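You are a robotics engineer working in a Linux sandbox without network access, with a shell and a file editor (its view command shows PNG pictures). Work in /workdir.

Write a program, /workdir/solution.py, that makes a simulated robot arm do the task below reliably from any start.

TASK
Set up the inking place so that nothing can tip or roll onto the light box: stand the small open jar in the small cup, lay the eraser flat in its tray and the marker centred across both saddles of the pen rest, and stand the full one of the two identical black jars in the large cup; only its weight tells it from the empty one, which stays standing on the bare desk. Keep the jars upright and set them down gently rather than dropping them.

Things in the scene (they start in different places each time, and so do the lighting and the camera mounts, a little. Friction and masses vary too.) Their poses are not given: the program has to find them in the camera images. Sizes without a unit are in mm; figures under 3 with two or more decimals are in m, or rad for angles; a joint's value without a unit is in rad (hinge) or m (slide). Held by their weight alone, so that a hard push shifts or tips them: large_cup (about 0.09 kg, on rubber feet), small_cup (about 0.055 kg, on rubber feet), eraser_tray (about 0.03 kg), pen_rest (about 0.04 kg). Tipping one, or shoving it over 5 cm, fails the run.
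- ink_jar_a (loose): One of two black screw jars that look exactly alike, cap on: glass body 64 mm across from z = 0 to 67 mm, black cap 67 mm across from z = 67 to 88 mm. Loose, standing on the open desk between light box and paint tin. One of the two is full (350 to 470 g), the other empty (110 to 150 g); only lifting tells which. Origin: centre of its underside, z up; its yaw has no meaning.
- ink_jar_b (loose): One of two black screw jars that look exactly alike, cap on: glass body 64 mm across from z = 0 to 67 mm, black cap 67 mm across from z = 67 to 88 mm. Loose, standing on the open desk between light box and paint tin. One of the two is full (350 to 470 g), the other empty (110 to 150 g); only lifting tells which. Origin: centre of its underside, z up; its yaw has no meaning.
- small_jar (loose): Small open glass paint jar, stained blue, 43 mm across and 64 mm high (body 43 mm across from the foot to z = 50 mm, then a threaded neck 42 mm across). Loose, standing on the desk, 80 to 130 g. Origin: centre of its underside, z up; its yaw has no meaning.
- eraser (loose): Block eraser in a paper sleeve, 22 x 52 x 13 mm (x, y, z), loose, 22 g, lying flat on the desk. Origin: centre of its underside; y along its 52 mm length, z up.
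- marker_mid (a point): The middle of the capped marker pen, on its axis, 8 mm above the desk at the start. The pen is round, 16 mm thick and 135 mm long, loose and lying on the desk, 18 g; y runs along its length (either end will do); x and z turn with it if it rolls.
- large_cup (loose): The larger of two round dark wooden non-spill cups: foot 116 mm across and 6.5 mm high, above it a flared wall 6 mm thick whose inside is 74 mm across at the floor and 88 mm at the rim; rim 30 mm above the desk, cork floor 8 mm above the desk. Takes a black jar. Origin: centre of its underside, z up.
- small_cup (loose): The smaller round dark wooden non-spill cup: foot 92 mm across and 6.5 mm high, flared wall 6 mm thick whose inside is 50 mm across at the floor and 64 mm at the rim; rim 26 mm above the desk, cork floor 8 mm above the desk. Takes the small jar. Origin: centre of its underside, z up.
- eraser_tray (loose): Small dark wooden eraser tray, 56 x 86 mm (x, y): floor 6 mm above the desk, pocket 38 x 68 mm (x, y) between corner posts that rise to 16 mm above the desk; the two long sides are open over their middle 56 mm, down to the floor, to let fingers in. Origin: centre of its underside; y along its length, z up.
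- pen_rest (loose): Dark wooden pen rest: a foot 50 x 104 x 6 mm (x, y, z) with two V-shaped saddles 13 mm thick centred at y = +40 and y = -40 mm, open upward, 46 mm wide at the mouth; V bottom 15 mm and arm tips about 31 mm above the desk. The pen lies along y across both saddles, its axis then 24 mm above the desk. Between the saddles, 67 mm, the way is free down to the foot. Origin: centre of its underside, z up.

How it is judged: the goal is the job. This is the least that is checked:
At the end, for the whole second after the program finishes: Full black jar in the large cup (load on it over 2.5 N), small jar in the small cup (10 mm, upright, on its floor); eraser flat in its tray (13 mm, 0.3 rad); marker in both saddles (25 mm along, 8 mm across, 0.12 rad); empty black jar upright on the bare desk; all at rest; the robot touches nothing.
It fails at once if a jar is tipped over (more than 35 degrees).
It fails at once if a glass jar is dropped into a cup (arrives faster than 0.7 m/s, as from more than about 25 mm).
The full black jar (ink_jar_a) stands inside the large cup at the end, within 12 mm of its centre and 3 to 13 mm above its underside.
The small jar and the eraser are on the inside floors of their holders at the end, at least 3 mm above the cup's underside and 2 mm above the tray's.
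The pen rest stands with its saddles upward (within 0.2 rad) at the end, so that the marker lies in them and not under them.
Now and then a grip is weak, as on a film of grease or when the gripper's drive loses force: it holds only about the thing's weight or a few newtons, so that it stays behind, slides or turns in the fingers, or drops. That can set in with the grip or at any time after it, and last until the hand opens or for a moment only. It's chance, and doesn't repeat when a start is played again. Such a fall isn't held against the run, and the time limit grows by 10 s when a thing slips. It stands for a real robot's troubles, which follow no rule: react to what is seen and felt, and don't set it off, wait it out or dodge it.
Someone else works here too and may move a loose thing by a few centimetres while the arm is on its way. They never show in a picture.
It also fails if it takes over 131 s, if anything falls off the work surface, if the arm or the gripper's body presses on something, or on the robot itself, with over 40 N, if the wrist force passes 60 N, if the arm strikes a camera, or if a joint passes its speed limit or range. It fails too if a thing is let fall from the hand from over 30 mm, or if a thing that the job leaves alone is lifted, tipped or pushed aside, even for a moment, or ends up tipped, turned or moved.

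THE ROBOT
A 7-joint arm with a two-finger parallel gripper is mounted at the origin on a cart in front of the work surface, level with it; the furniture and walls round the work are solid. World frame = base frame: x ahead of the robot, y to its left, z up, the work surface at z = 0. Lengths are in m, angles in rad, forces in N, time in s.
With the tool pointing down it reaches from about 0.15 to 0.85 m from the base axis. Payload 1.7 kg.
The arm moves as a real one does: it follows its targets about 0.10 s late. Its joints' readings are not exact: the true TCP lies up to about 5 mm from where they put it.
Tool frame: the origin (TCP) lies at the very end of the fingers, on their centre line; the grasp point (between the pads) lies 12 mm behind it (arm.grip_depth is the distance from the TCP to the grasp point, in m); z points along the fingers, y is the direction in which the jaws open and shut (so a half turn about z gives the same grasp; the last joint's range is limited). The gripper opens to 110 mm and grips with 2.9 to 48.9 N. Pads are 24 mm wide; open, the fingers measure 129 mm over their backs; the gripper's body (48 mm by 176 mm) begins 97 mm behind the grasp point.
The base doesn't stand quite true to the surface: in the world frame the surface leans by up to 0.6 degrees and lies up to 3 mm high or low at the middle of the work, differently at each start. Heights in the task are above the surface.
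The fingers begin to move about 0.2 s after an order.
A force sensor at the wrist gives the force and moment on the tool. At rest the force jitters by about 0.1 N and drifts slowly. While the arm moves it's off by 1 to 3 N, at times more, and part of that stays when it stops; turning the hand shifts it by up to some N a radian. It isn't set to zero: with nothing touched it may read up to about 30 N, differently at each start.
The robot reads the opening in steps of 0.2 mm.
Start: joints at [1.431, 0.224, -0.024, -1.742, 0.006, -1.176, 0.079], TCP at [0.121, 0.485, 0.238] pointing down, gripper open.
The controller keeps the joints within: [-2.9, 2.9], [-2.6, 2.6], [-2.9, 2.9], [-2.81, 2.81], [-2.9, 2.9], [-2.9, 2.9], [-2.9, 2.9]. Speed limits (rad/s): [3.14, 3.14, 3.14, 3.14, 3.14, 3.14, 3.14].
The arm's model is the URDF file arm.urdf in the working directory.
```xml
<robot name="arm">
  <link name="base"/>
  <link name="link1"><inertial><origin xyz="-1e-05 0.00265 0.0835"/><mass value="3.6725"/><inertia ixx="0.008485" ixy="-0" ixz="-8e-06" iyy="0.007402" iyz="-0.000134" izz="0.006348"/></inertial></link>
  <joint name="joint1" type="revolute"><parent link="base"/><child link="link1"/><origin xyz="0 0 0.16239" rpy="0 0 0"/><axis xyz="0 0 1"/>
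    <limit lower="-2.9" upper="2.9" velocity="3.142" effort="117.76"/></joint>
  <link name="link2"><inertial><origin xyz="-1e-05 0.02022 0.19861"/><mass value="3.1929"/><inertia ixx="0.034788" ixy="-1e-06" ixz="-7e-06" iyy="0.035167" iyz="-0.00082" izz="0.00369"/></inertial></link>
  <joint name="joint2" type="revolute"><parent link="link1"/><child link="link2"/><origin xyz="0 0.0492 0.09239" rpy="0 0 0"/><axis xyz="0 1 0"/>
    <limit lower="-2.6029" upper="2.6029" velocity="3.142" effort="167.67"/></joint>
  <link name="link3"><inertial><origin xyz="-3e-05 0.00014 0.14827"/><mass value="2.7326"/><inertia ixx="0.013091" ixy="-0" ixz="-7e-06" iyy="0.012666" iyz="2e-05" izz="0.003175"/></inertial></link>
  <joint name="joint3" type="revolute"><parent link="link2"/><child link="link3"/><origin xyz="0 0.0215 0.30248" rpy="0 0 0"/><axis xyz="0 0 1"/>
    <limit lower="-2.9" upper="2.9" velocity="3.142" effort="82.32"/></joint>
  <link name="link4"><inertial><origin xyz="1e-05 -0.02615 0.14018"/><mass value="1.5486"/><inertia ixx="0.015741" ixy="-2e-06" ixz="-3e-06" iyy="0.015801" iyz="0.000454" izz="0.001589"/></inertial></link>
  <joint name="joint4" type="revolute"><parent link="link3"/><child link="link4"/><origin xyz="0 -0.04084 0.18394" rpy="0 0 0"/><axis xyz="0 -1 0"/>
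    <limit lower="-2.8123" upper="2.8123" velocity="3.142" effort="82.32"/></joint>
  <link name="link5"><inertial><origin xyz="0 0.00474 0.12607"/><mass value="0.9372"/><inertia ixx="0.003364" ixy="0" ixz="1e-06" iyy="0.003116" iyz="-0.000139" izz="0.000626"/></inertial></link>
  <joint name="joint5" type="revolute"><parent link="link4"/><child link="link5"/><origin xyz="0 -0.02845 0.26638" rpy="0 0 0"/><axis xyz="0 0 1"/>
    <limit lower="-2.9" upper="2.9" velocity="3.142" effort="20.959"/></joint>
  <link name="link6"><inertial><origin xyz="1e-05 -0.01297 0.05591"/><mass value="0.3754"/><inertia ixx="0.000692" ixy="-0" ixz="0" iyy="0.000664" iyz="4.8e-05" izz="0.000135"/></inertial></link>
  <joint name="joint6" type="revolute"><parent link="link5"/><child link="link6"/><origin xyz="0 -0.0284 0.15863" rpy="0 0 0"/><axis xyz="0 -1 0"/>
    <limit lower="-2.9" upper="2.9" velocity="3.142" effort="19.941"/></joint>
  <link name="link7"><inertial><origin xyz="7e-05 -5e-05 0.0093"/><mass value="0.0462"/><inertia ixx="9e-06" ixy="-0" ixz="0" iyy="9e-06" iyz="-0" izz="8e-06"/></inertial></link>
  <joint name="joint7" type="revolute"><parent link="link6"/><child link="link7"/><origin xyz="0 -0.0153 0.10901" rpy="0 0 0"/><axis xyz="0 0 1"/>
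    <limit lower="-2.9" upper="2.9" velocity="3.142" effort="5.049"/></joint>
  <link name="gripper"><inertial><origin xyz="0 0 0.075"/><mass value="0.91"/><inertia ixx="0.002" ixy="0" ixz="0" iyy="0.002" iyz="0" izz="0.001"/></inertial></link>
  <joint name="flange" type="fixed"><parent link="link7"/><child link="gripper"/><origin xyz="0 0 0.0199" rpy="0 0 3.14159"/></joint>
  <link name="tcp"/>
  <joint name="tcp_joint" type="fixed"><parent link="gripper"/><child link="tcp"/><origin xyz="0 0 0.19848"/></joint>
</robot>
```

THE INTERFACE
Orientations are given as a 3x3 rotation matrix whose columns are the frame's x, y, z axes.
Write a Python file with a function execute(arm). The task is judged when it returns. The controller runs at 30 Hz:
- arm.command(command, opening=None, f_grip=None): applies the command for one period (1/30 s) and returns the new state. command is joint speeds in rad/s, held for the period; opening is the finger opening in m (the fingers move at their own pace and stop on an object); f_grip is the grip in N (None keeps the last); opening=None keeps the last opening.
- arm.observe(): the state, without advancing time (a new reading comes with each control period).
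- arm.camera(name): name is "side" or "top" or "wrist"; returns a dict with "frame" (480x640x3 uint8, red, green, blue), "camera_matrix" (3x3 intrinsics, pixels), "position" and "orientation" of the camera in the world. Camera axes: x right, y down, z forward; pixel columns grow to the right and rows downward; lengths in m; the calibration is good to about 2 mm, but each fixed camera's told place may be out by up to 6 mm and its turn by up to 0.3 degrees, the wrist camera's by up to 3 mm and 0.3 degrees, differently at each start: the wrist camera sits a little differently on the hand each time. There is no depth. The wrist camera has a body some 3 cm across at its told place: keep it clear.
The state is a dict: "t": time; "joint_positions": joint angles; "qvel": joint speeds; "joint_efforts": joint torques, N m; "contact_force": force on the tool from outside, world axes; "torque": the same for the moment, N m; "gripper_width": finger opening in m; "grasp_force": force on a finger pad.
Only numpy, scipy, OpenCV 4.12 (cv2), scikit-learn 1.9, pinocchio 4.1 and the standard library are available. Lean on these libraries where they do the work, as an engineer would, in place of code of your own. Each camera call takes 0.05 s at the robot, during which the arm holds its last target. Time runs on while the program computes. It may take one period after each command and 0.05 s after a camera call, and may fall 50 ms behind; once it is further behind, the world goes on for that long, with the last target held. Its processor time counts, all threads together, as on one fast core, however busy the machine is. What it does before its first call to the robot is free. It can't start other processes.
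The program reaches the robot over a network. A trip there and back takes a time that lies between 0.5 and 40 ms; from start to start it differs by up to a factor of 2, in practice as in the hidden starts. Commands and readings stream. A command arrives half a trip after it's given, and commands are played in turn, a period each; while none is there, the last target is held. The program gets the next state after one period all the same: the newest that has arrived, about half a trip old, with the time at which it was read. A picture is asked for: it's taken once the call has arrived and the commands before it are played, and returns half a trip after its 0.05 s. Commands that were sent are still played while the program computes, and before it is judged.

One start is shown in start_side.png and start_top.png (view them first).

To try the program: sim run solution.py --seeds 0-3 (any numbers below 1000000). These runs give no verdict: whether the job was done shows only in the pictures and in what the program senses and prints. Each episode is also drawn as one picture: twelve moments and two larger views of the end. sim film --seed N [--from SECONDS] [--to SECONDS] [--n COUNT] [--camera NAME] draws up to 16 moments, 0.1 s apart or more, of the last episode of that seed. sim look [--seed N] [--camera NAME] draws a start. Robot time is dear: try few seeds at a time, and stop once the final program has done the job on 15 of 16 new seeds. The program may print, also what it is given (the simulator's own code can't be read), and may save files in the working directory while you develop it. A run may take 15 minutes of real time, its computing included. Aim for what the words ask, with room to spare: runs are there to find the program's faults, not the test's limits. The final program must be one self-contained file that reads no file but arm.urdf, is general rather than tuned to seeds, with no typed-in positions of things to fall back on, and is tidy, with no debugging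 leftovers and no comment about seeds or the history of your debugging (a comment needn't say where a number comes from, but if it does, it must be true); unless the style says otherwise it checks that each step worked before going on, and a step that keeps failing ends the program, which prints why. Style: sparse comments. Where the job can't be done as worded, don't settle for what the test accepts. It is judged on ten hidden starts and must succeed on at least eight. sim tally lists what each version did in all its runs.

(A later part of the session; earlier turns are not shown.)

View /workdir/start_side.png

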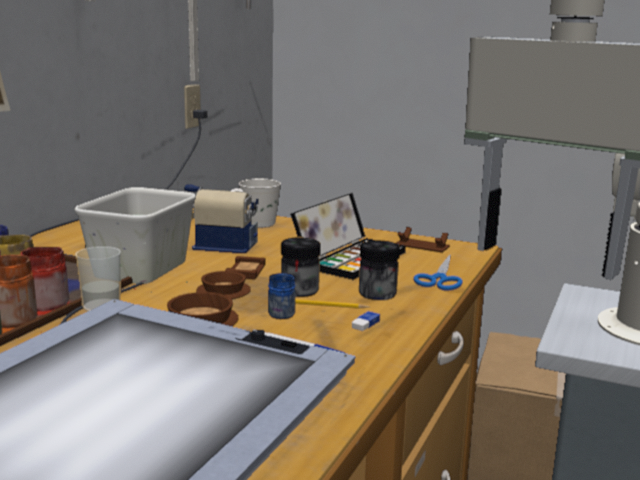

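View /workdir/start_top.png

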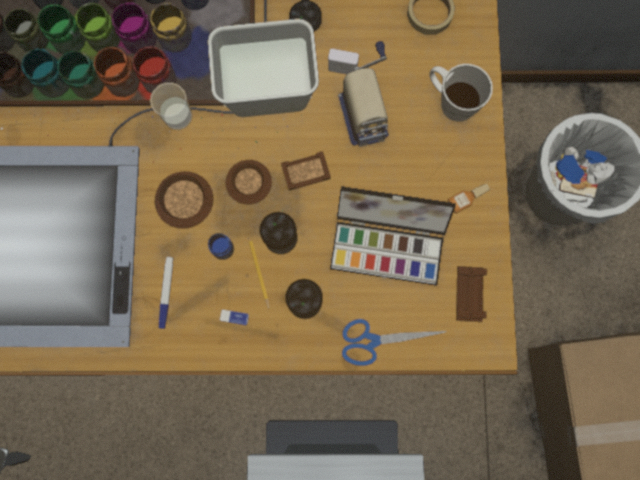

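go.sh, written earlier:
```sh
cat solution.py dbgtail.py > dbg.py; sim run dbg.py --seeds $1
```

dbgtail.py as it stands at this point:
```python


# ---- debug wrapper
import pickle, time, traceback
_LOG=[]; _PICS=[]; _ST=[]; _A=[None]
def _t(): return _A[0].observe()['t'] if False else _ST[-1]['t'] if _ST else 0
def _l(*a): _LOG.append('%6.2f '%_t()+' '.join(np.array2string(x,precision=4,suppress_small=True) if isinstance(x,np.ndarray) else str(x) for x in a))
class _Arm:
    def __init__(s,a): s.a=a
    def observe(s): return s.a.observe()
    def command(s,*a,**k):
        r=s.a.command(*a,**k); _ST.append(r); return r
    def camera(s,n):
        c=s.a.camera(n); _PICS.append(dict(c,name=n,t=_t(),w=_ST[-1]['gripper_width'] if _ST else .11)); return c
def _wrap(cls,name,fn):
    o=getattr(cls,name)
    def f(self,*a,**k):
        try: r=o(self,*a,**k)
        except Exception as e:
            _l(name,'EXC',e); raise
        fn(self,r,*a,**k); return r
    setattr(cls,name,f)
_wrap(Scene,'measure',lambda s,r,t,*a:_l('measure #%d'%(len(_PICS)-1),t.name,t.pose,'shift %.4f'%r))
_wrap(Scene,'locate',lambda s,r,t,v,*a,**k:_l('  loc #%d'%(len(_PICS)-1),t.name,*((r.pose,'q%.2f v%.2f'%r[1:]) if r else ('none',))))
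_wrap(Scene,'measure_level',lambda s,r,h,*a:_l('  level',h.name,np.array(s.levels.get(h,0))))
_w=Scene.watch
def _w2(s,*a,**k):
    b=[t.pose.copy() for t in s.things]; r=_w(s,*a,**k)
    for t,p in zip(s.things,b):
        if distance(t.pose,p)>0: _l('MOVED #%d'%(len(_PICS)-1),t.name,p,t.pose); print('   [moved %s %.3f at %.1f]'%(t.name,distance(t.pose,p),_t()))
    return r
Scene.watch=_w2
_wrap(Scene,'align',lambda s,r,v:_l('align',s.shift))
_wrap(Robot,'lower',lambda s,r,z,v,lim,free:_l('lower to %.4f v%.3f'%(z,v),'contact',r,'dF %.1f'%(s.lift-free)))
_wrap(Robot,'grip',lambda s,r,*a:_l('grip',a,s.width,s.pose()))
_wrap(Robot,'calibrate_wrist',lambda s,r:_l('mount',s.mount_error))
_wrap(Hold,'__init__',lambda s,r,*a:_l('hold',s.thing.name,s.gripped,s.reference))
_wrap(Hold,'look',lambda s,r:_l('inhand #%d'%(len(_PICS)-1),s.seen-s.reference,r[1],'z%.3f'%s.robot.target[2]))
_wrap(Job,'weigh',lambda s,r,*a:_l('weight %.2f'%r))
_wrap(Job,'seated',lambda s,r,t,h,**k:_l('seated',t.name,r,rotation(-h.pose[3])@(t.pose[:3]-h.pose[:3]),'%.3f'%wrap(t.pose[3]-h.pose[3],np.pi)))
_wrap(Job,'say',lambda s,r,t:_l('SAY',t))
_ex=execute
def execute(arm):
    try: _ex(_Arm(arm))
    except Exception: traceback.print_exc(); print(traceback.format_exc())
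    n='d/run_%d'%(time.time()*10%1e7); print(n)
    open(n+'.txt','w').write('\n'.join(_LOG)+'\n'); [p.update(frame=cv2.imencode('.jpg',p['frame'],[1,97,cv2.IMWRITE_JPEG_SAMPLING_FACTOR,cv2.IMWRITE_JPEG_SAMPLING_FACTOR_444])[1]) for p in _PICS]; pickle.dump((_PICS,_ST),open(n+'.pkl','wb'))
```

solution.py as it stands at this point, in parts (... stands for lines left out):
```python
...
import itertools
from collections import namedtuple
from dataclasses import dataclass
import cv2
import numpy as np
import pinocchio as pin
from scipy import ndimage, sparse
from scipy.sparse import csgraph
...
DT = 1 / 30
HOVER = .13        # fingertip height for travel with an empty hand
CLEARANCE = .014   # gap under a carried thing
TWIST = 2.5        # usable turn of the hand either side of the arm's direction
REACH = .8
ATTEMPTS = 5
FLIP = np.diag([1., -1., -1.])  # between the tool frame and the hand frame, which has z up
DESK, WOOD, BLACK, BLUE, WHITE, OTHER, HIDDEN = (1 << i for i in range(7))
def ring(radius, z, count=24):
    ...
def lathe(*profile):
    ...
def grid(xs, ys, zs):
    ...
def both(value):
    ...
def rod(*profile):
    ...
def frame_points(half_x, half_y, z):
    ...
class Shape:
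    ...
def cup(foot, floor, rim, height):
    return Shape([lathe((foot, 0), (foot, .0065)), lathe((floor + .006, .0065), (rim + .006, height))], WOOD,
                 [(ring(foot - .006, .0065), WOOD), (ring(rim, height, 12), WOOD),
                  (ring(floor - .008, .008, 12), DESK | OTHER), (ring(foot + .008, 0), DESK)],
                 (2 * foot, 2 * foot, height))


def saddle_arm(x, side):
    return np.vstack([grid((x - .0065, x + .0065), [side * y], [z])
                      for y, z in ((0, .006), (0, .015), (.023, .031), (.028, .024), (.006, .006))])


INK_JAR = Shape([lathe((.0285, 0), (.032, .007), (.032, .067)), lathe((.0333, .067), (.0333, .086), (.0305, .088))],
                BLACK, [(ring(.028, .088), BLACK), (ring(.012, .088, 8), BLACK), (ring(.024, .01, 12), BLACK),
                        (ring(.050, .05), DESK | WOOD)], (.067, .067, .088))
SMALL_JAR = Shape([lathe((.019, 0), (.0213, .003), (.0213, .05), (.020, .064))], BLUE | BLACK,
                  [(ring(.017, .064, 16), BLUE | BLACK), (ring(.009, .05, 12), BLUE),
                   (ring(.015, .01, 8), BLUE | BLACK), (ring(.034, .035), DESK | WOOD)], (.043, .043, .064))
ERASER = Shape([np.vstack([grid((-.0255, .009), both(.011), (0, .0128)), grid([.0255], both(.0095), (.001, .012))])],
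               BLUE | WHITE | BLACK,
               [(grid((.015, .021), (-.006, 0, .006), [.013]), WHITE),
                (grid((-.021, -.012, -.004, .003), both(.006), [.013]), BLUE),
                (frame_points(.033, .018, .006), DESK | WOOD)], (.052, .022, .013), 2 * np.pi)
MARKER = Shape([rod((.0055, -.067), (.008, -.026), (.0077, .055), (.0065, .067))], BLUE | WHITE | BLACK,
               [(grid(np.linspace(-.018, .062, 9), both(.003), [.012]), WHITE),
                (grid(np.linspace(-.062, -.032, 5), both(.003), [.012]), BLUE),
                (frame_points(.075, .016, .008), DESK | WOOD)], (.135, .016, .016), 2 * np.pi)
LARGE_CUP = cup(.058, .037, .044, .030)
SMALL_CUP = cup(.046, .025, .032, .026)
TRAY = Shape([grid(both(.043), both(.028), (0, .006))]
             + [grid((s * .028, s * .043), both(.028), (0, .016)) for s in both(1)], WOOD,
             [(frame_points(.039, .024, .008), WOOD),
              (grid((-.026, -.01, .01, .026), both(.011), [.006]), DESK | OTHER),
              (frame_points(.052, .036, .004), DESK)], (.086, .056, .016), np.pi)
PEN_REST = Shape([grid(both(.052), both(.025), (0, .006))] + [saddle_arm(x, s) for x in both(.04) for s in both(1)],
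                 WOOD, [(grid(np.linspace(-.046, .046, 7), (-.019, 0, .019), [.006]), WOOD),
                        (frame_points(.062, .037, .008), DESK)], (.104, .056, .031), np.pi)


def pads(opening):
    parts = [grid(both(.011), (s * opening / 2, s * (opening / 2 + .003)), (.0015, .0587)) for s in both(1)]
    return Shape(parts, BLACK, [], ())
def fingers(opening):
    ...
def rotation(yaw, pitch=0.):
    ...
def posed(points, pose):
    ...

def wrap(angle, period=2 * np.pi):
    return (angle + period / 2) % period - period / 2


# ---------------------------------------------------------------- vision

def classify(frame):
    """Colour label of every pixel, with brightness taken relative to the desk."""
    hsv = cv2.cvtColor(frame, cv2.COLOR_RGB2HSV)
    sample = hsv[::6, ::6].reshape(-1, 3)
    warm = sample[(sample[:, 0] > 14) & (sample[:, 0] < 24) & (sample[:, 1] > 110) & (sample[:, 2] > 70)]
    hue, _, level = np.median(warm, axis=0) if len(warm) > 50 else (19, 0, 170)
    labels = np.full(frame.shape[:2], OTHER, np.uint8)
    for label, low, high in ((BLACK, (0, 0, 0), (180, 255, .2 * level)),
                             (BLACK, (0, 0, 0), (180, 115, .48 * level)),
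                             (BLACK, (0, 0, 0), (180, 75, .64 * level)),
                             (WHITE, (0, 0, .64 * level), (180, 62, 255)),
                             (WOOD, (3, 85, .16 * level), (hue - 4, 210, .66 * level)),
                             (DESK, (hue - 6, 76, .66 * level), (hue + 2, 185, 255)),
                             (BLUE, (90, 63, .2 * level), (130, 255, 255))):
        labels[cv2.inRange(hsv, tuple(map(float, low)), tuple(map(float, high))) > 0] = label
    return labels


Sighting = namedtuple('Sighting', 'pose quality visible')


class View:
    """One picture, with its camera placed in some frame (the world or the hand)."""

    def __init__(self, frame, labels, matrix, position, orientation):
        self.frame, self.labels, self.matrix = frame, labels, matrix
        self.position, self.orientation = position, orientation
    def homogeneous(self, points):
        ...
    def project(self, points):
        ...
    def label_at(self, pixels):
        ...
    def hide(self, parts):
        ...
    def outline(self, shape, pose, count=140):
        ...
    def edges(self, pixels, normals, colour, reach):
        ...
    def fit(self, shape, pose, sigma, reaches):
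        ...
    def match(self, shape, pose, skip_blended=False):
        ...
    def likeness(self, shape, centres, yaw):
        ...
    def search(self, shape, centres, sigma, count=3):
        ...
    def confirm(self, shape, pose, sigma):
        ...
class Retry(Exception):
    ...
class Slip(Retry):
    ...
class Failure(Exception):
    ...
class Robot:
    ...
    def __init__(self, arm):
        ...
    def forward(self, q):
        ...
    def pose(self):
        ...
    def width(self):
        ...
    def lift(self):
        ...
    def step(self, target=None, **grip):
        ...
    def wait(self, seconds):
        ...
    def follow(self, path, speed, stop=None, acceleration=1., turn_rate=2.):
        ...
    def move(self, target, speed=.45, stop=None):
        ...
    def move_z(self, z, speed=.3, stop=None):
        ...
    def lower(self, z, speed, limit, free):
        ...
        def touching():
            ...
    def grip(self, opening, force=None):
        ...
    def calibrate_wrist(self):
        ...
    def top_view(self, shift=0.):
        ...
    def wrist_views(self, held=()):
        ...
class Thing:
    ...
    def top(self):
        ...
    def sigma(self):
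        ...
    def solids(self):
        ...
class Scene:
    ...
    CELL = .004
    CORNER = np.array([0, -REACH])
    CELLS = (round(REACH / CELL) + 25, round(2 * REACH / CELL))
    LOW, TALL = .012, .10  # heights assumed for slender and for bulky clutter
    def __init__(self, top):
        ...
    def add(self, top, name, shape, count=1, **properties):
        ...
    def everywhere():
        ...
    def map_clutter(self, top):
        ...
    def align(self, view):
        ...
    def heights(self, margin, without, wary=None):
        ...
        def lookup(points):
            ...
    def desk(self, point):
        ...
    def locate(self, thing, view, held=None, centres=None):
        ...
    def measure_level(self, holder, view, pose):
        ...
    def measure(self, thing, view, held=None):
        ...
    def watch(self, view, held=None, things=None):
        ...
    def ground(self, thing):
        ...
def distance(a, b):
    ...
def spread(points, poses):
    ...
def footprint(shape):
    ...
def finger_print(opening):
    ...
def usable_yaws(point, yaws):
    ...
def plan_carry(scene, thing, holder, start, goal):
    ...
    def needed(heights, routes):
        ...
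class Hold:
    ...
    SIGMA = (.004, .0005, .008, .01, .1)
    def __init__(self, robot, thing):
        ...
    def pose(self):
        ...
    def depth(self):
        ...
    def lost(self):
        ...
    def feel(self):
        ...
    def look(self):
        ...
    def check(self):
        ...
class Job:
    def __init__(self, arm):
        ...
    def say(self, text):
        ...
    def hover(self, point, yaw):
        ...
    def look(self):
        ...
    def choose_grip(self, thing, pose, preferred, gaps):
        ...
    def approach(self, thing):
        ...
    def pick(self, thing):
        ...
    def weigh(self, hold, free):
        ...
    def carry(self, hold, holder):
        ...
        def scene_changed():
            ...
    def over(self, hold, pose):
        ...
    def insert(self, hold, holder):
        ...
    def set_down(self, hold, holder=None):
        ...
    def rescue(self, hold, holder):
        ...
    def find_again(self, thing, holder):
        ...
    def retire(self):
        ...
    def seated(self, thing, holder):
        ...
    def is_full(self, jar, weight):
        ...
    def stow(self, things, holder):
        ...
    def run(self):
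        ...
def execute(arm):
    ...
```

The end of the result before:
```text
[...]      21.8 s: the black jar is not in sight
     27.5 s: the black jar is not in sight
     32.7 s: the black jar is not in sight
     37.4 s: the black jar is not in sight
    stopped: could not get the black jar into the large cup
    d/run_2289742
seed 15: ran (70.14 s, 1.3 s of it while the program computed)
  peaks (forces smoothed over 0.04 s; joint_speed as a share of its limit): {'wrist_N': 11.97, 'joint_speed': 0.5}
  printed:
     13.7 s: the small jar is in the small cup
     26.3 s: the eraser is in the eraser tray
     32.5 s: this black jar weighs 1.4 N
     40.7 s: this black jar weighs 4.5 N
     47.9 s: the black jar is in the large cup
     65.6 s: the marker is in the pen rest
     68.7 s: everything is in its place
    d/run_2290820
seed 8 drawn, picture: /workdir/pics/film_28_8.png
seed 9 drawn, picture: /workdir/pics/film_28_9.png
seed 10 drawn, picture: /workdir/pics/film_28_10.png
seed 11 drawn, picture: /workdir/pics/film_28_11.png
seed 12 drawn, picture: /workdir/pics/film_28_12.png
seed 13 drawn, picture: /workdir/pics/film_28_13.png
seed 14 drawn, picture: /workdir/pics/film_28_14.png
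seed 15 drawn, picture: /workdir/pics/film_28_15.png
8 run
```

```bash
cd /workdir; grep -v 'marker\|pen rest\|small cup' d/run_2289742.txt | head -70; cat > lab.py <<'E'
import sys,pickle
from solution import *
P,S=pickle.load(open(f'd/run_{sys.argv[1]}.pkl','rb'))
pal=np.zeros((256,3),'uint8'); pal[DESK]=(80,170,220);pal[WOOD]=(20,50,120);pal[BLUE]=(255,0,0);pal[WHITE]=255;pal[OTHER]=(0,200,0);pal[HIDDEN]=(255,0,255)
F=[cv2.imdecode(P[int(i)]['frame'],1) for i in sys.argv[2:]]
cv2.imwrite('t.png',np.vstack([np.hstack([f[...,::-1] for f in F]),np.hstack([pal[classify(f)] for f in F])]))
E
python lab.py 2289742 1 14 19
```

View /workdir/t.png

```text
  0.00 mount [-0.0008 -0.0013  0.0006]
  3.27   loc #2 black jar [0.4361 0.05   0.0013 0.     0.    ] q0.72 v0.64
  3.27   loc #2 black jar [0.5266 0.2234 0.0021 0.     0.    ] q0.88 v0.53
  3.27   loc #2 small jar [ 0.4195  0.1944 -0.0016  0.      0.    ] q0.80 v0.59
  3.27   loc #2 large cup [ 0.6481  0.2803 -0.0002  0.      0.    ] q0.82 v0.32
  3.27   loc #2 eraser tray [0.6772 0.0494 0.0018 1.0913 0.    ] q0.75 v0.74
  3.27   loc #2 eraser [ 0.5539  0.0947 -0.0004  1.57    0.    ] q0.94 v1.00
  3.27 align [ 0.003 -0.009  0.   ]
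  5.00   loc #3 black jar [0.435  0.0504 0.0021 0.     0.    ] q0.75 v0.68
  5.00   loc #3 black jar none
  5.00   loc #3 small jar [0.4203 0.1936 0.0002 0.     0.    ] q0.92 v0.71
  5.00   loc #3 large cup none
  5.00   level eraser tray 0
  5.00   loc #3 eraser tray [0.6774 0.0485 0.0005 1.0929 0.    ] q0.58 v1.00
  5.00   loc #3 eraser [ 0.554   0.094  -0.0003  1.5729  0.    ] q0.95 v1.00
  5.00   loc #3 eraser [ 0.5539  0.0938 -0.001   1.5734  0.    ] q0.95 v1.00
  5.00 measure #3 eraser [ 0.5539  0.0938 -0.001   1.5734  0.    ] shift 0.0013
  6.36   loc #4 eraser [ 0.5543  0.0933 -0.0015  1.5724  0.    ] q0.97 v1.00
  6.36 measure #4 eraser [ 0.5543  0.0933 -0.0015  1.5724  0.    ] shift 0.0006
  7.26 lower to 0.0060 v0.040 contact None dF -0.0
  7.86 lower to -0.0080 v0.012 contact 0.0017750034317702557 dF 10.7
  8.53 grip (0, 15) 0.020701 [0.5545 0.0932 0.0045 1.5721]
  8.53 hold eraser [ 0.0011 -0.0001 -0.0027  0.0002  0.    ] [ 0.0015 -0.0001 -0.003   0.0002 -0.0729]
  9.62 inhand #6 [ 0.0005 -0.0001  0.001   0.0005 -0.0199] False z0.018
  9.62 weight 0.35
  9.62   loc #7 black jar [0.434  0.0484 0.0004 0.     0.    ] q0.75 v1.00
  9.62   loc #7 black jar [0.5237 0.2249 0.0003 0.     0.    ] q0.73 v1.00
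  9.62   loc #7 small jar none
  9.62   loc #7 large cup none
  9.62   loc #7 eraser tray none
 10.19 inhand #8 [ 0.0005 -0.0001  0.0009  0.0006 -0.0185] False z0.018
 10.19   loc #8 black jar none
 10.19   loc #8 black jar none
 10.19   loc #8 eraser tray none
 10.55 inhand #9 [ 0.0005 -0.0001  0.001   0.0006 -0.0199] False z0.021
 10.55   loc #9 eraser tray none
 10.92 inhand #10 [ 0.0004 -0.0001  0.0009  0.0006 -0.0196] False z0.033
 10.92   level eraser tray 0
 10.92   loc #10 eraser tray [ 0.6772  0.0461 -0.0022  1.1001  0.    ] q0.72 v0.84
 11.28 inhand #11 [ 0.0002 -0.0001  0.0008 -0.0009  0.0015] False z0.032
 11.28   loc #11 eraser tray none
 11.81 inhand #12 [ 0.0004 -0.0001  0.0013 -0.0002 -0.0085] False z0.032
 11.81   loc #12 eraser tray none
 11.81 measure EXC the eraser tray is not in sight
 11.81 SAY the eraser tray is not in sight
 11.97 inhand #13 [ 0.0004 -0.0001  0.0013 -0.0001 -0.0077] False z0.032
 12.27 inhand #14 [ 0.0004 -0.0001  0.0012  0.0001 -0.0078] False z0.032
 13.07 lower to 0.0157 v0.045 contact None dF -0.3
 13.67 lower to 0.0037 v0.012 contact 0.011436490762045198 dF 7.0
 14.27 grip (0.034701,) 0.034556 [0.6771 0.0493 0.0124 1.1036]
 15.43   loc #15 black jar none
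 15.43   loc #15 black jar none
 15.43   loc #15 small jar none
 15.43   loc #15 large cup none
 15.43   loc #15 eraser tray none
 15.43   loc #15 eraser [0.6769 0.0502 0.0068 1.1009 0.    ] q0.93 v1.00
 15.43   level eraser tray 0
 15.43   loc #15 eraser tray [0.6765 0.0485 0.0012 1.0899 0.    ] q0.59 v0.90
 15.43 seated eraser True [0.0016 0.0005 0.0056] 0.011
 15.43 SAY the eraser is in the eraser tray
 17.06   loc #16 black jar none
 17.06   loc #16 black jar none
 17.06   loc #16 small jar [ 0.4207  0.194  -0.0004  0.      0.    ] q0.72 v1.00
 17.06   loc #16 large cup [ 0.6481  0.2779 -0.      0.      0.    ] q0.85 v0.46
 17.06   loc #16 eraser tray none
 17.06   loc #16 eraser [0.6778 0.0496 0.0068 1.1095 0.    ] q0.73 v0.26
 17.06   loc #16 black jar none
 17.06 measure EXC the black jar is not in sight
 17.06 SAY the black jar is not in sight
 17.38   loc #17 black jar none
```

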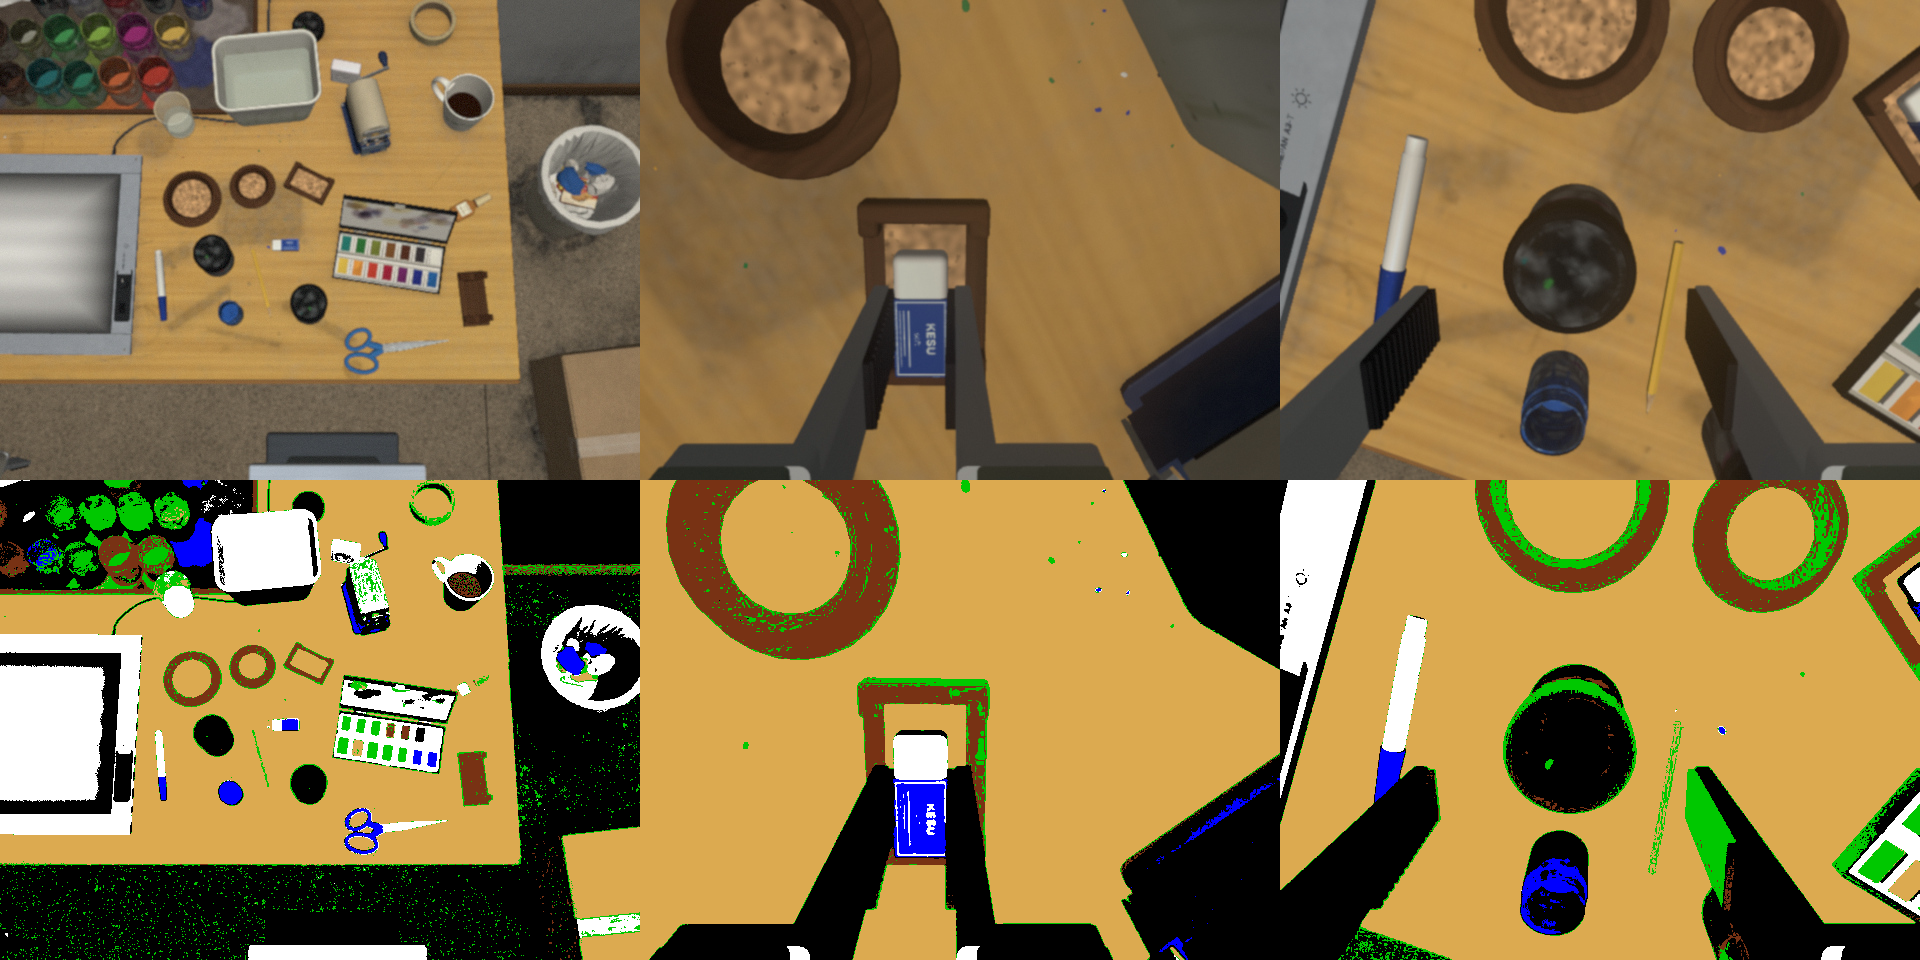

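```bash
cd /workdir; cat > st.py <<'E'
import sys,pickle,glob,re
from solution import *
np.set_printoptions(precision=2,suppress=True,linewidth=200)
SH={'black jar':INK_JAR,'small jar':SMALL_JAR,'large cup':LARGE_CUP,'small cup':SMALL_CUP,'pen rest':PEN_REST,'eraser tray':TRAY}
D={}
for f in sorted(glob.glob('d/run_*.pkl')):
    P,S=pickle.load(open(f,'rb')); px={'ink':[],'wood':[],'sj':[]}
    for l in open(f[:-3]+'txt'):
        m=re.search(r'loc #(\d+) ([a-z ]+) \[(.*)\] q(\S+) v(\S+)',l)
        if not m or m[2] not in SH or float(m[5])<.95: continue
        c=P[int(m[1])]
        if c['name']!='wrist': continue
        fr=cv2.imdecode(c['frame'],1); v=View(fr,np.zeros((480,640),'uint8'),c['camera_matrix'],c['position'],c['orientation']); sh=SH[m[2]]; pose=np.array(m[3].split(),float)
        mask=cv2.erode(v.hide([posed(p,pose) for p in sh.parts]).labels,np.ones((21,21)))>0
        hsv=cv2.cvtColor(fr,cv2.COLOR_RGB2HSV); lab=classify(fr); d=np.median(fr[lab==DESK],axis=0)
        mask&=(fr.max(2)<.6*d[0])&(lab!=BLUE)
        if sh.colour==WOOD: mask&=~(cv2.dilate((lab&(DESK|BLUE|WHITE)>0).astype('uint8'),np.ones((7,7)))>0)
        px['ink' if sh is INK_JAR else 'sj' if sh is SMALL_JAR else 'wood'].append(fr[mask][::7]/d[0]*170)
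    D[f]={k:np.vstack(v) for k,v in px.items() if v}
im=np.zeros((800,1600,3),'uint8')
for f,px in D.items():
    for k,col in(('wood',2),('ink',1)):
        if k not in px: continue
        p=px[k]+np.random.rand(*px[k].shape)-.5
        for x,y,o in((p[:,0],p[:,0]-p[:,1],0),(p[:,0]-p[:,2],p[:,0]-p[:,1],800)):
            H=np.histogram2d(y,x,[200,200],[[-10,40],[-10,110]])[0]; im[:,o:o+800,col]=np.maximum(im[:,o:o+800,col],cv2.resize(np.clip(H*3e5/len(p),0,255).astype('uint8')[::-1],(800,800),interpolation=0))
for y in range(0,40,10): cv2.line(im,(0,800-(y+10)*16),(1600,800-(y+10)*16),(255,255,255))
for o in(0,800):
  for x in range(0,110,20): cv2.line(im,(o+int((x+10)/120*800),0),(o+int((x+10)/120*800),800),(255,255,255))
cv2.imwrite('t.png',im)
E
python st.py
```

View /workdir/t.png

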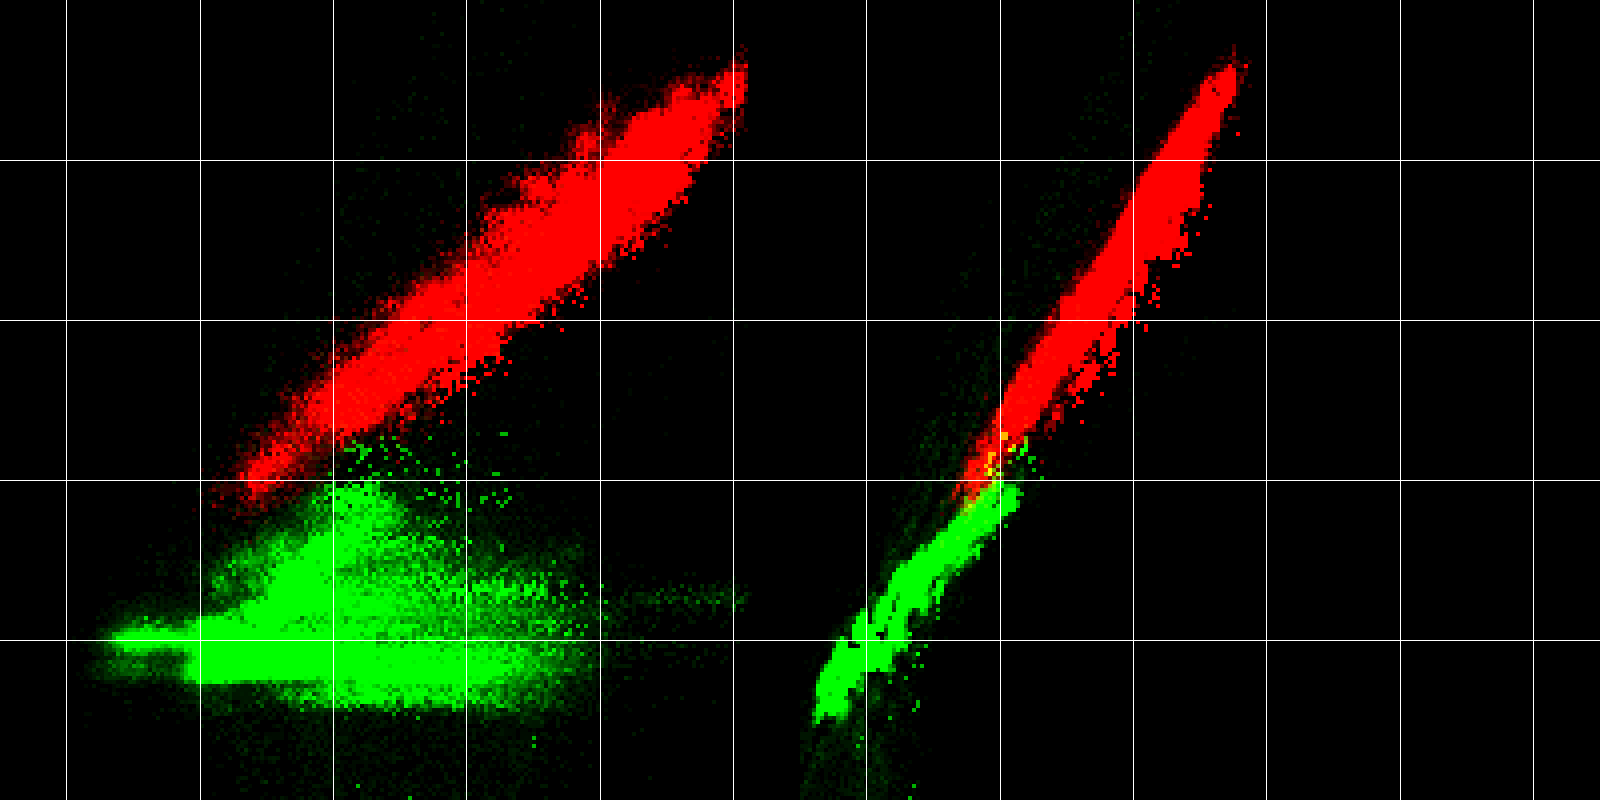

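```bash
cd /workdir; python - <<'E'
s=open('solution.py').read()
i=s.index("def classify"); j=s.index("Sighting = ")
s=s[:i]+'''def classify(frame):
    """Colour label of every pixel, judged against the colour of the desk."""
    hsv = cv2.cvtColor(frame, cv2.COLOR_RGB2HSV)

    def within(low, high):
        return cv2.inRange(hsv, tuple(map(float, low)), tuple(map(float, high))) > 0

    warm = within((15, 110, 70), (23, 255, 255))[::6, ::6]
    desk = np.median(frame[::6, ::6][warm], axis=0) if warm.sum() > 50 else np.array([170, 135, 72])
    hue, level = 30 * (desk[1] - desk[2]) / (desk[0] - desk[2]), desk[0]
    # Dark things mirror the desk, which adds nothing to this measure of redness.
    redness = cv2.blur(cv2.transform(frame.astype(np.float32), np.array([[desk[1] / level, -1, 0]])), (3, 3))
    labels = np.full(frame.shape[:2], OTHER, np.uint8)
    labels[within((0, 0, 0), (180, 255, .5 * level)) | within((0, 0, 0), (180, 90, .64 * level))] = BLACK
    labels[within((0, 0, .64 * level), (180, 68, 255))] = WHITE
    labels[within((2, 60, 0), (hue, 215, .66 * level)) & (redness > .015 * level)] = WOOD
    labels[within((hue - 6.5, 76, .66 * level), (hue + 2.5, 185, 255))] = DESK
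    labels[within((90, 60, .2 * level), (135, 255, 255))] = BLUE
    return labels


'''+s[j:]
open('solution.py','w').write(s)
s=open('dbgtail.py').read()
s=s.replace("_ex=execute","""_c=View.confirm
def _c2(s,shape,pose,sigma):
    r=_c(s,shape,pose,sigma); _LAST.append((s,shape,np.array(pose),sigma)); return r
_LAST=[]; View.confirm=_c2
_m=Scene.measure
def _m2(s,thing,view,held=None):
    _LAST.clear()
    try: return _m(s,thing,view,held)
    finally:
        if _LAST: _Q.append((len(_PICS)-1,thing.name,_LAST[0]))
_Q=[]; Scene.measure=_m2
def _dumpq():
    for n,name,(v,shape,pose,sigma) in _Q:
        reach=int(.011*v.matrix[0,0]/v.homogeneous(pose[:3])[2]); p,m,vis=v.fit(shape,pose,sigma,(reach,max(reach//2,3),3))
        _LOG.append('QUAL #%d %s m %.2f l %.2f v %.2f'%(n,name.replace(' ','_'),m,v.likeness(shape,p[None,:3],p[3])[0],vis))
_ex=execute""").replace("    n='d/run_","    _dumpq(); n='d/run_")
open('dbgtail.py','w').write(s)
E
python lab.py 2289742 1 14 19; python - <<'E'
import pickle,glob,time
from solution import *
for f in sorted(glob.glob('d/run_*.pkl')):
    P,S=pickle.load(open(f,'rb')); c=P[1]; fr=cv2.imdecode(c['frame'],1); t=time.process_time(); l=classify(fr); t=time.process_time()-t
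    v=View(fr,l,c['camera_matrix'],c['position'],c['orientation'])
    print('%.3f'%t,*[ '/'.join('%.2f'%s.quality for s in v.search(sh,Scene.everywhere(),(.01,.01,0,.2 if sh.turn else 0,0),4)) for sh in (INK_JAR,SMALL_JAR,LARGE_CUP,SMALL_CUP,PEN_REST,TRAY,MARKER,ERASER)],sep=' | ')
E
```

View /workdir/t.png

```text
0.013 | 0.98/0.94 | 0.98 | 0.91 | 0.89 | 0.95 | 0.92 | 0.98 | 0.97
0.009 | 0.94/0.94 | 0.98 | 0.96 | 0.96 | 0.98 | 0.92 | 0.98 | 0.97
0.007 | 0.98/0.98 | 0.98 | 0.98 | 0.98 | 0.97 | 0.93 | 0.98 | 0.97
0.008 | 0.98/0.98 | 0.97 | 0.96 | 0.96 | 0.97 | 0.94 | 0.98 | 0.97
0.007 | 0.97/0.97 | 0.94 | 0.98 | 0.98 | 0.95 | 0.93 | 0.98 | 0.97
0.008 | 0.98/0.94 | 0.98 | 0.94 | 0.98 | 0.94 | 0.94 | 0.98 | 0.96
0.010 | 0.97/0.95 | 0.98 | 0.96 | 0.98 | 0.97 | 0.96 | 0.98 | 0.97
0.008 | 0.98/0.98 | 0.98 | 0.91 | 0.98 | 0.96 | 0.94 | 0.98 | 0.97
0.008 | 0.98/0.97 | 0.98 | 0.89 | 0.96 | 0.97 | 0.95 | 0.98 | 0.97
0.008 | 0.98/0.95 | 0.98 | 0.91 | 0.96 | 0.97 | 0.94 | 0.98 | 0.97
0.010 | 0.98/0.98 | 0.98 | 0.96 | 0.96 | 0.96 | 0.96 | 0.98 | 0.94
0.010 | 0.98/0.95 | 0.98 | 0.93 | 0.96 | 0.98 | 0.89 | 0.98 | 0.97
0.008 | 0.98/0.98 | 0.96 | 0.98 | 0.98 | 0.94 | 0.95 | 0.98 | 0.96
0.008 | 0.98/0.97 | 0.98 | 0.96 | 0.96 | 0.96 | 0.96 | 0.98 | 0.97
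```

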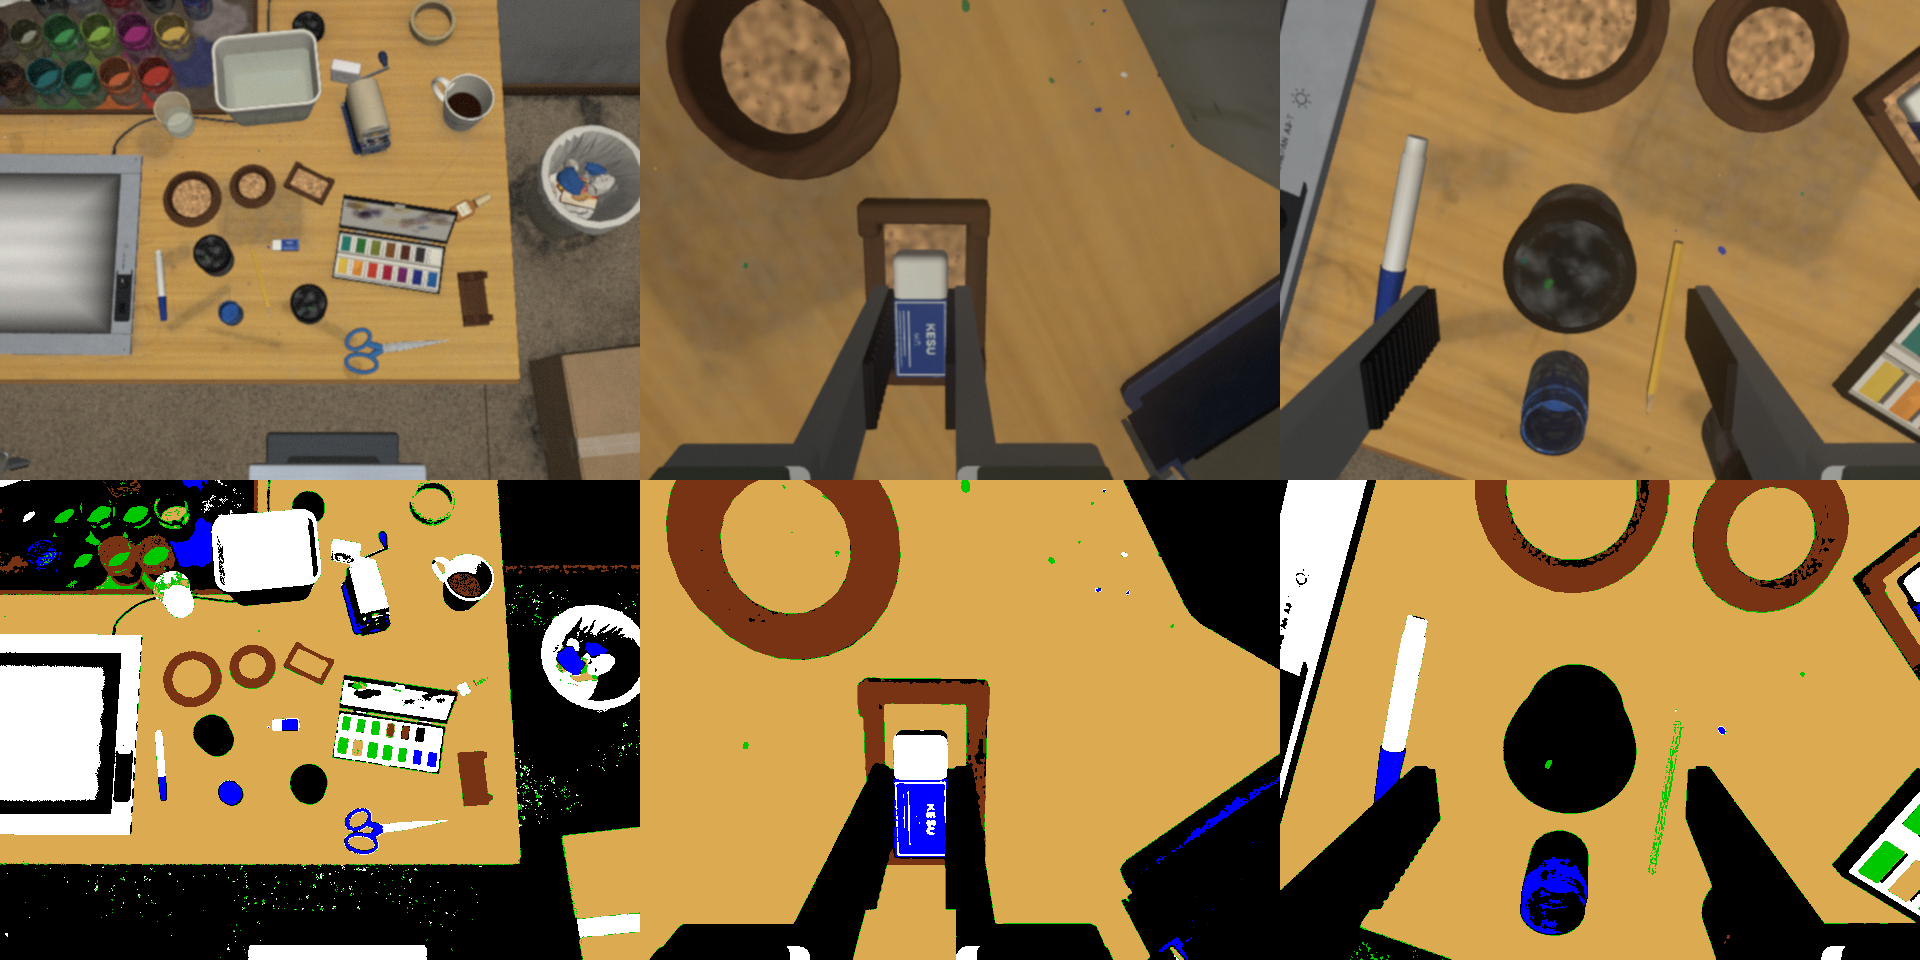

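```bash
cd /workdir; python - <<'E'
s=open('solution.py').read()
def rep(a,b):
    global s
    assert s.count(a)==1,(s.count(a),a)
    s=s.replace(a,b)
rep("(rim + .006, height))], WOOD,\n                 [(ring(foot - .006, .0065), WOOD), (ring(rim, height, 12), WOOD),","(rim + .006, height))],\n                 WOOD | BLACK,\n                 [(ring(foot - .006, .0065), WOOD), (ring(rim, height, 12), WOOD | BLACK),")
rep("for s in both(1)], WOOD,","for s in both(1)], WOOD | BLACK,")
rep("                 WOOD, [(grid(np.linspace(-.046, .046, 7), (-.019, 0, .019), [.006]), WOOD),\n                        (frame_points","                 WOOD | BLACK,\n                 [(grid(np.linspace(-.046, .046, 7), (-.019, 0, .019), [.006]), WOOD),\n                  (frame_points")
open('solution.py','w').write(s)
E
mkdir -p old; mv d/run_* old/; sh go.sh 14 | grep -v 'picture\|is in the'; sh go.sh 16-22 | grep -v 'picture\|is in the'; grep -H QUAL d/run*.txt | awk '{print $5+$7,$0}' | sort -n | head -20
```

```text
seed 14: ran (74.0 s, 1.02 s of it while the program computed)
  peaks (forces smoothed over 0.04 s; joint_speed as a share of its limit): {'wrist_N': 10.46, 'joint_speed': 0.61}
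  printed:
     21.1 s: this black jar weighs 1.3 N
     29.2 s: this black jar weighs 4.4 N
     72.5 s: everything is in its place
    d/run_2294361
1 run
seed 16: ran (73.45 s, 1.28 s of it while the program computed)
  peaks (forces smoothed over 0.04 s; joint_speed as a share of its limit): {'wrist_N': 18.18, 'joint_speed': 0.55}; upsets: ['large_cup was moved 20 mm at 2.4 s']
  printed:
      7.8 s: this black jar weighs 1.3 N
       [moved large cup 0.021 at 11.7]
     15.8 s: this black jar weighs 4.1 N
     71.9 s: everything is in its place
    d/run_2296074
seed 17: ran (66.48 s, 1.24 s of it while the program computed)
  peaks (forces smoothed over 0.04 s; joint_speed as a share of its limit): {'wrist_N': 17.18, 'joint_speed': 0.66}
  printed:
      8.6 s: this black jar weighs 4.1 N
     65.0 s: everything is in its place
    d/run_2295900
seed 18: ran (73.08 s, 1.27 s of it while the program computed)
  peaks (forces smoothed over 0.04 s; joint_speed as a share of its limit): {'wrist_N': 14.55, 'joint_speed': 0.52}; upsets: ['large_cup was moved 35 mm at 2.7 s']
  printed:
      7.9 s: this black jar weighs 1.4 N
     16.1 s: this black jar weighs 4.0 N
       [moved large cup 0.035 at 16.1]
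     71.5 s: everything is in its place
    d/run_2296197
seed 19: ran (71.13 s, 1.57 s of it while the program computed)
  peaks (forces smoothed over 0.04 s; joint_speed as a share of its limit): {'wrist_N': 16.14, 'joint_speed': 0.49}
  printed:
     20.1 s: this black jar weighs 1.1 N
     28.0 s: this black jar weighs 4.1 N
     69.6 s: everything is in its place
    d/run_2296248
seed 20: ran (62.21 s, 1.28 s of it while the program computed)
  peaks (forces smoothed over 0.04 s; joint_speed as a share of its limit): {'wrist_N': 15.14, 'joint_speed': 0.5}; upsets: ['large_cup was moved 26 mm at 2.7 s']
  printed:
       [moved large cup 0.029 at 4.6]
      8.6 s: this black jar weighs 3.9 N
     60.7 s: everything is in its place
    d/run_2297351
seed 21: ran (63.04 s, 1.23 s of it while the program computed)
  peaks (forces smoothed over 0.04 s; joint_speed as a share of its limit): {'wrist_N': 14.41, 'joint_speed': 0.49}
  printed:
      7.9 s: this black jar weighs 3.5 N
     61.5 s: everything is in its place
    d/run_2297757
seed 22: ran (66.39 s, 1.02 s of it while the program computed)
  peaks (forces smoothed over 0.04 s; joint_speed as a share of its limit): {'wrist_N': 10.97, 'joint_speed': 0.61}
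  printed:
     22.2 s: this black jar weighs 4.2 N
     64.9 s: everything is in its place
    d/run_2297896
7 run
1.65 d/run_2297351.txt:QUAL #5 black_jar m 0.79 l 0.86 v 1.00
1.72 d/run_2296248.txt:QUAL #21 black_jar m 0.84 l 0.88 v 1.00
1.75 d/run_2294361.txt:QUAL #17 black_jar m 0.90 l 0.85 v 1.00
1.76 d/run_2295900.txt:QUAL #5 black_jar m 0.90 l 0.86 v 1.00
1.78 d/run_2296074.txt:QUAL #10 black_jar m 0.90 l 0.88 v 1.00
1.83 d/run_2295900.txt:QUAL #54 eraser_tray m 0.89 l 0.94 v 0.66
1.83 d/run_2296197.txt:QUAL #5 black_jar m 0.98 l 0.85 v 1.00
1.84 d/run_2296074.txt:QUAL #5 black_jar m 1.00 l 0.84 v 1.00
1.84 d/run_2296197.txt:QUAL #30 small_jar m 1.00 l 0.84 v 1.00
1.84 d/run_2296197.txt:QUAL #61 eraser_tray m 0.90 l 0.94 v 0.67
1.85 d/run_2296197.txt:QUAL #10 black_jar m 1.00 l 0.85 v 1.00
1.85 d/run_2296248.txt:QUAL #5 small_jar m 0.96 l 0.89 v 1.00
1.85 d/run_2297757.txt:QUAL #28 eraser_tray m 0.91 l 0.94 v 0.63
1.85 d/run_2297757.txt:QUAL #5 black_jar m 1.00 l 0.85 v 1.00
1.87 d/run_2294361.txt:QUAL #22 black_jar m 0.99 l 0.88 v 1.00
1.87 d/run_2294361.txt:QUAL #40 small_jar m 1.00 l 0.87 v 1.00
1.87 d/run_2296074.txt:QUAL #3 black_jar m 0.99 l 0.88 v 1.00
1.87 d/run_2296248.txt:QUAL #26 black_jar m 1.00 l 0.87 v 1.00
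1.87 d/run_2296248.txt:QUAL #83 pen_rest m 0.96 l 0.91 v 0.49
1.87 d/run_2297351.txt:QUAL #68 pen_rest m 0.96 l 0.91 v 0.48
```

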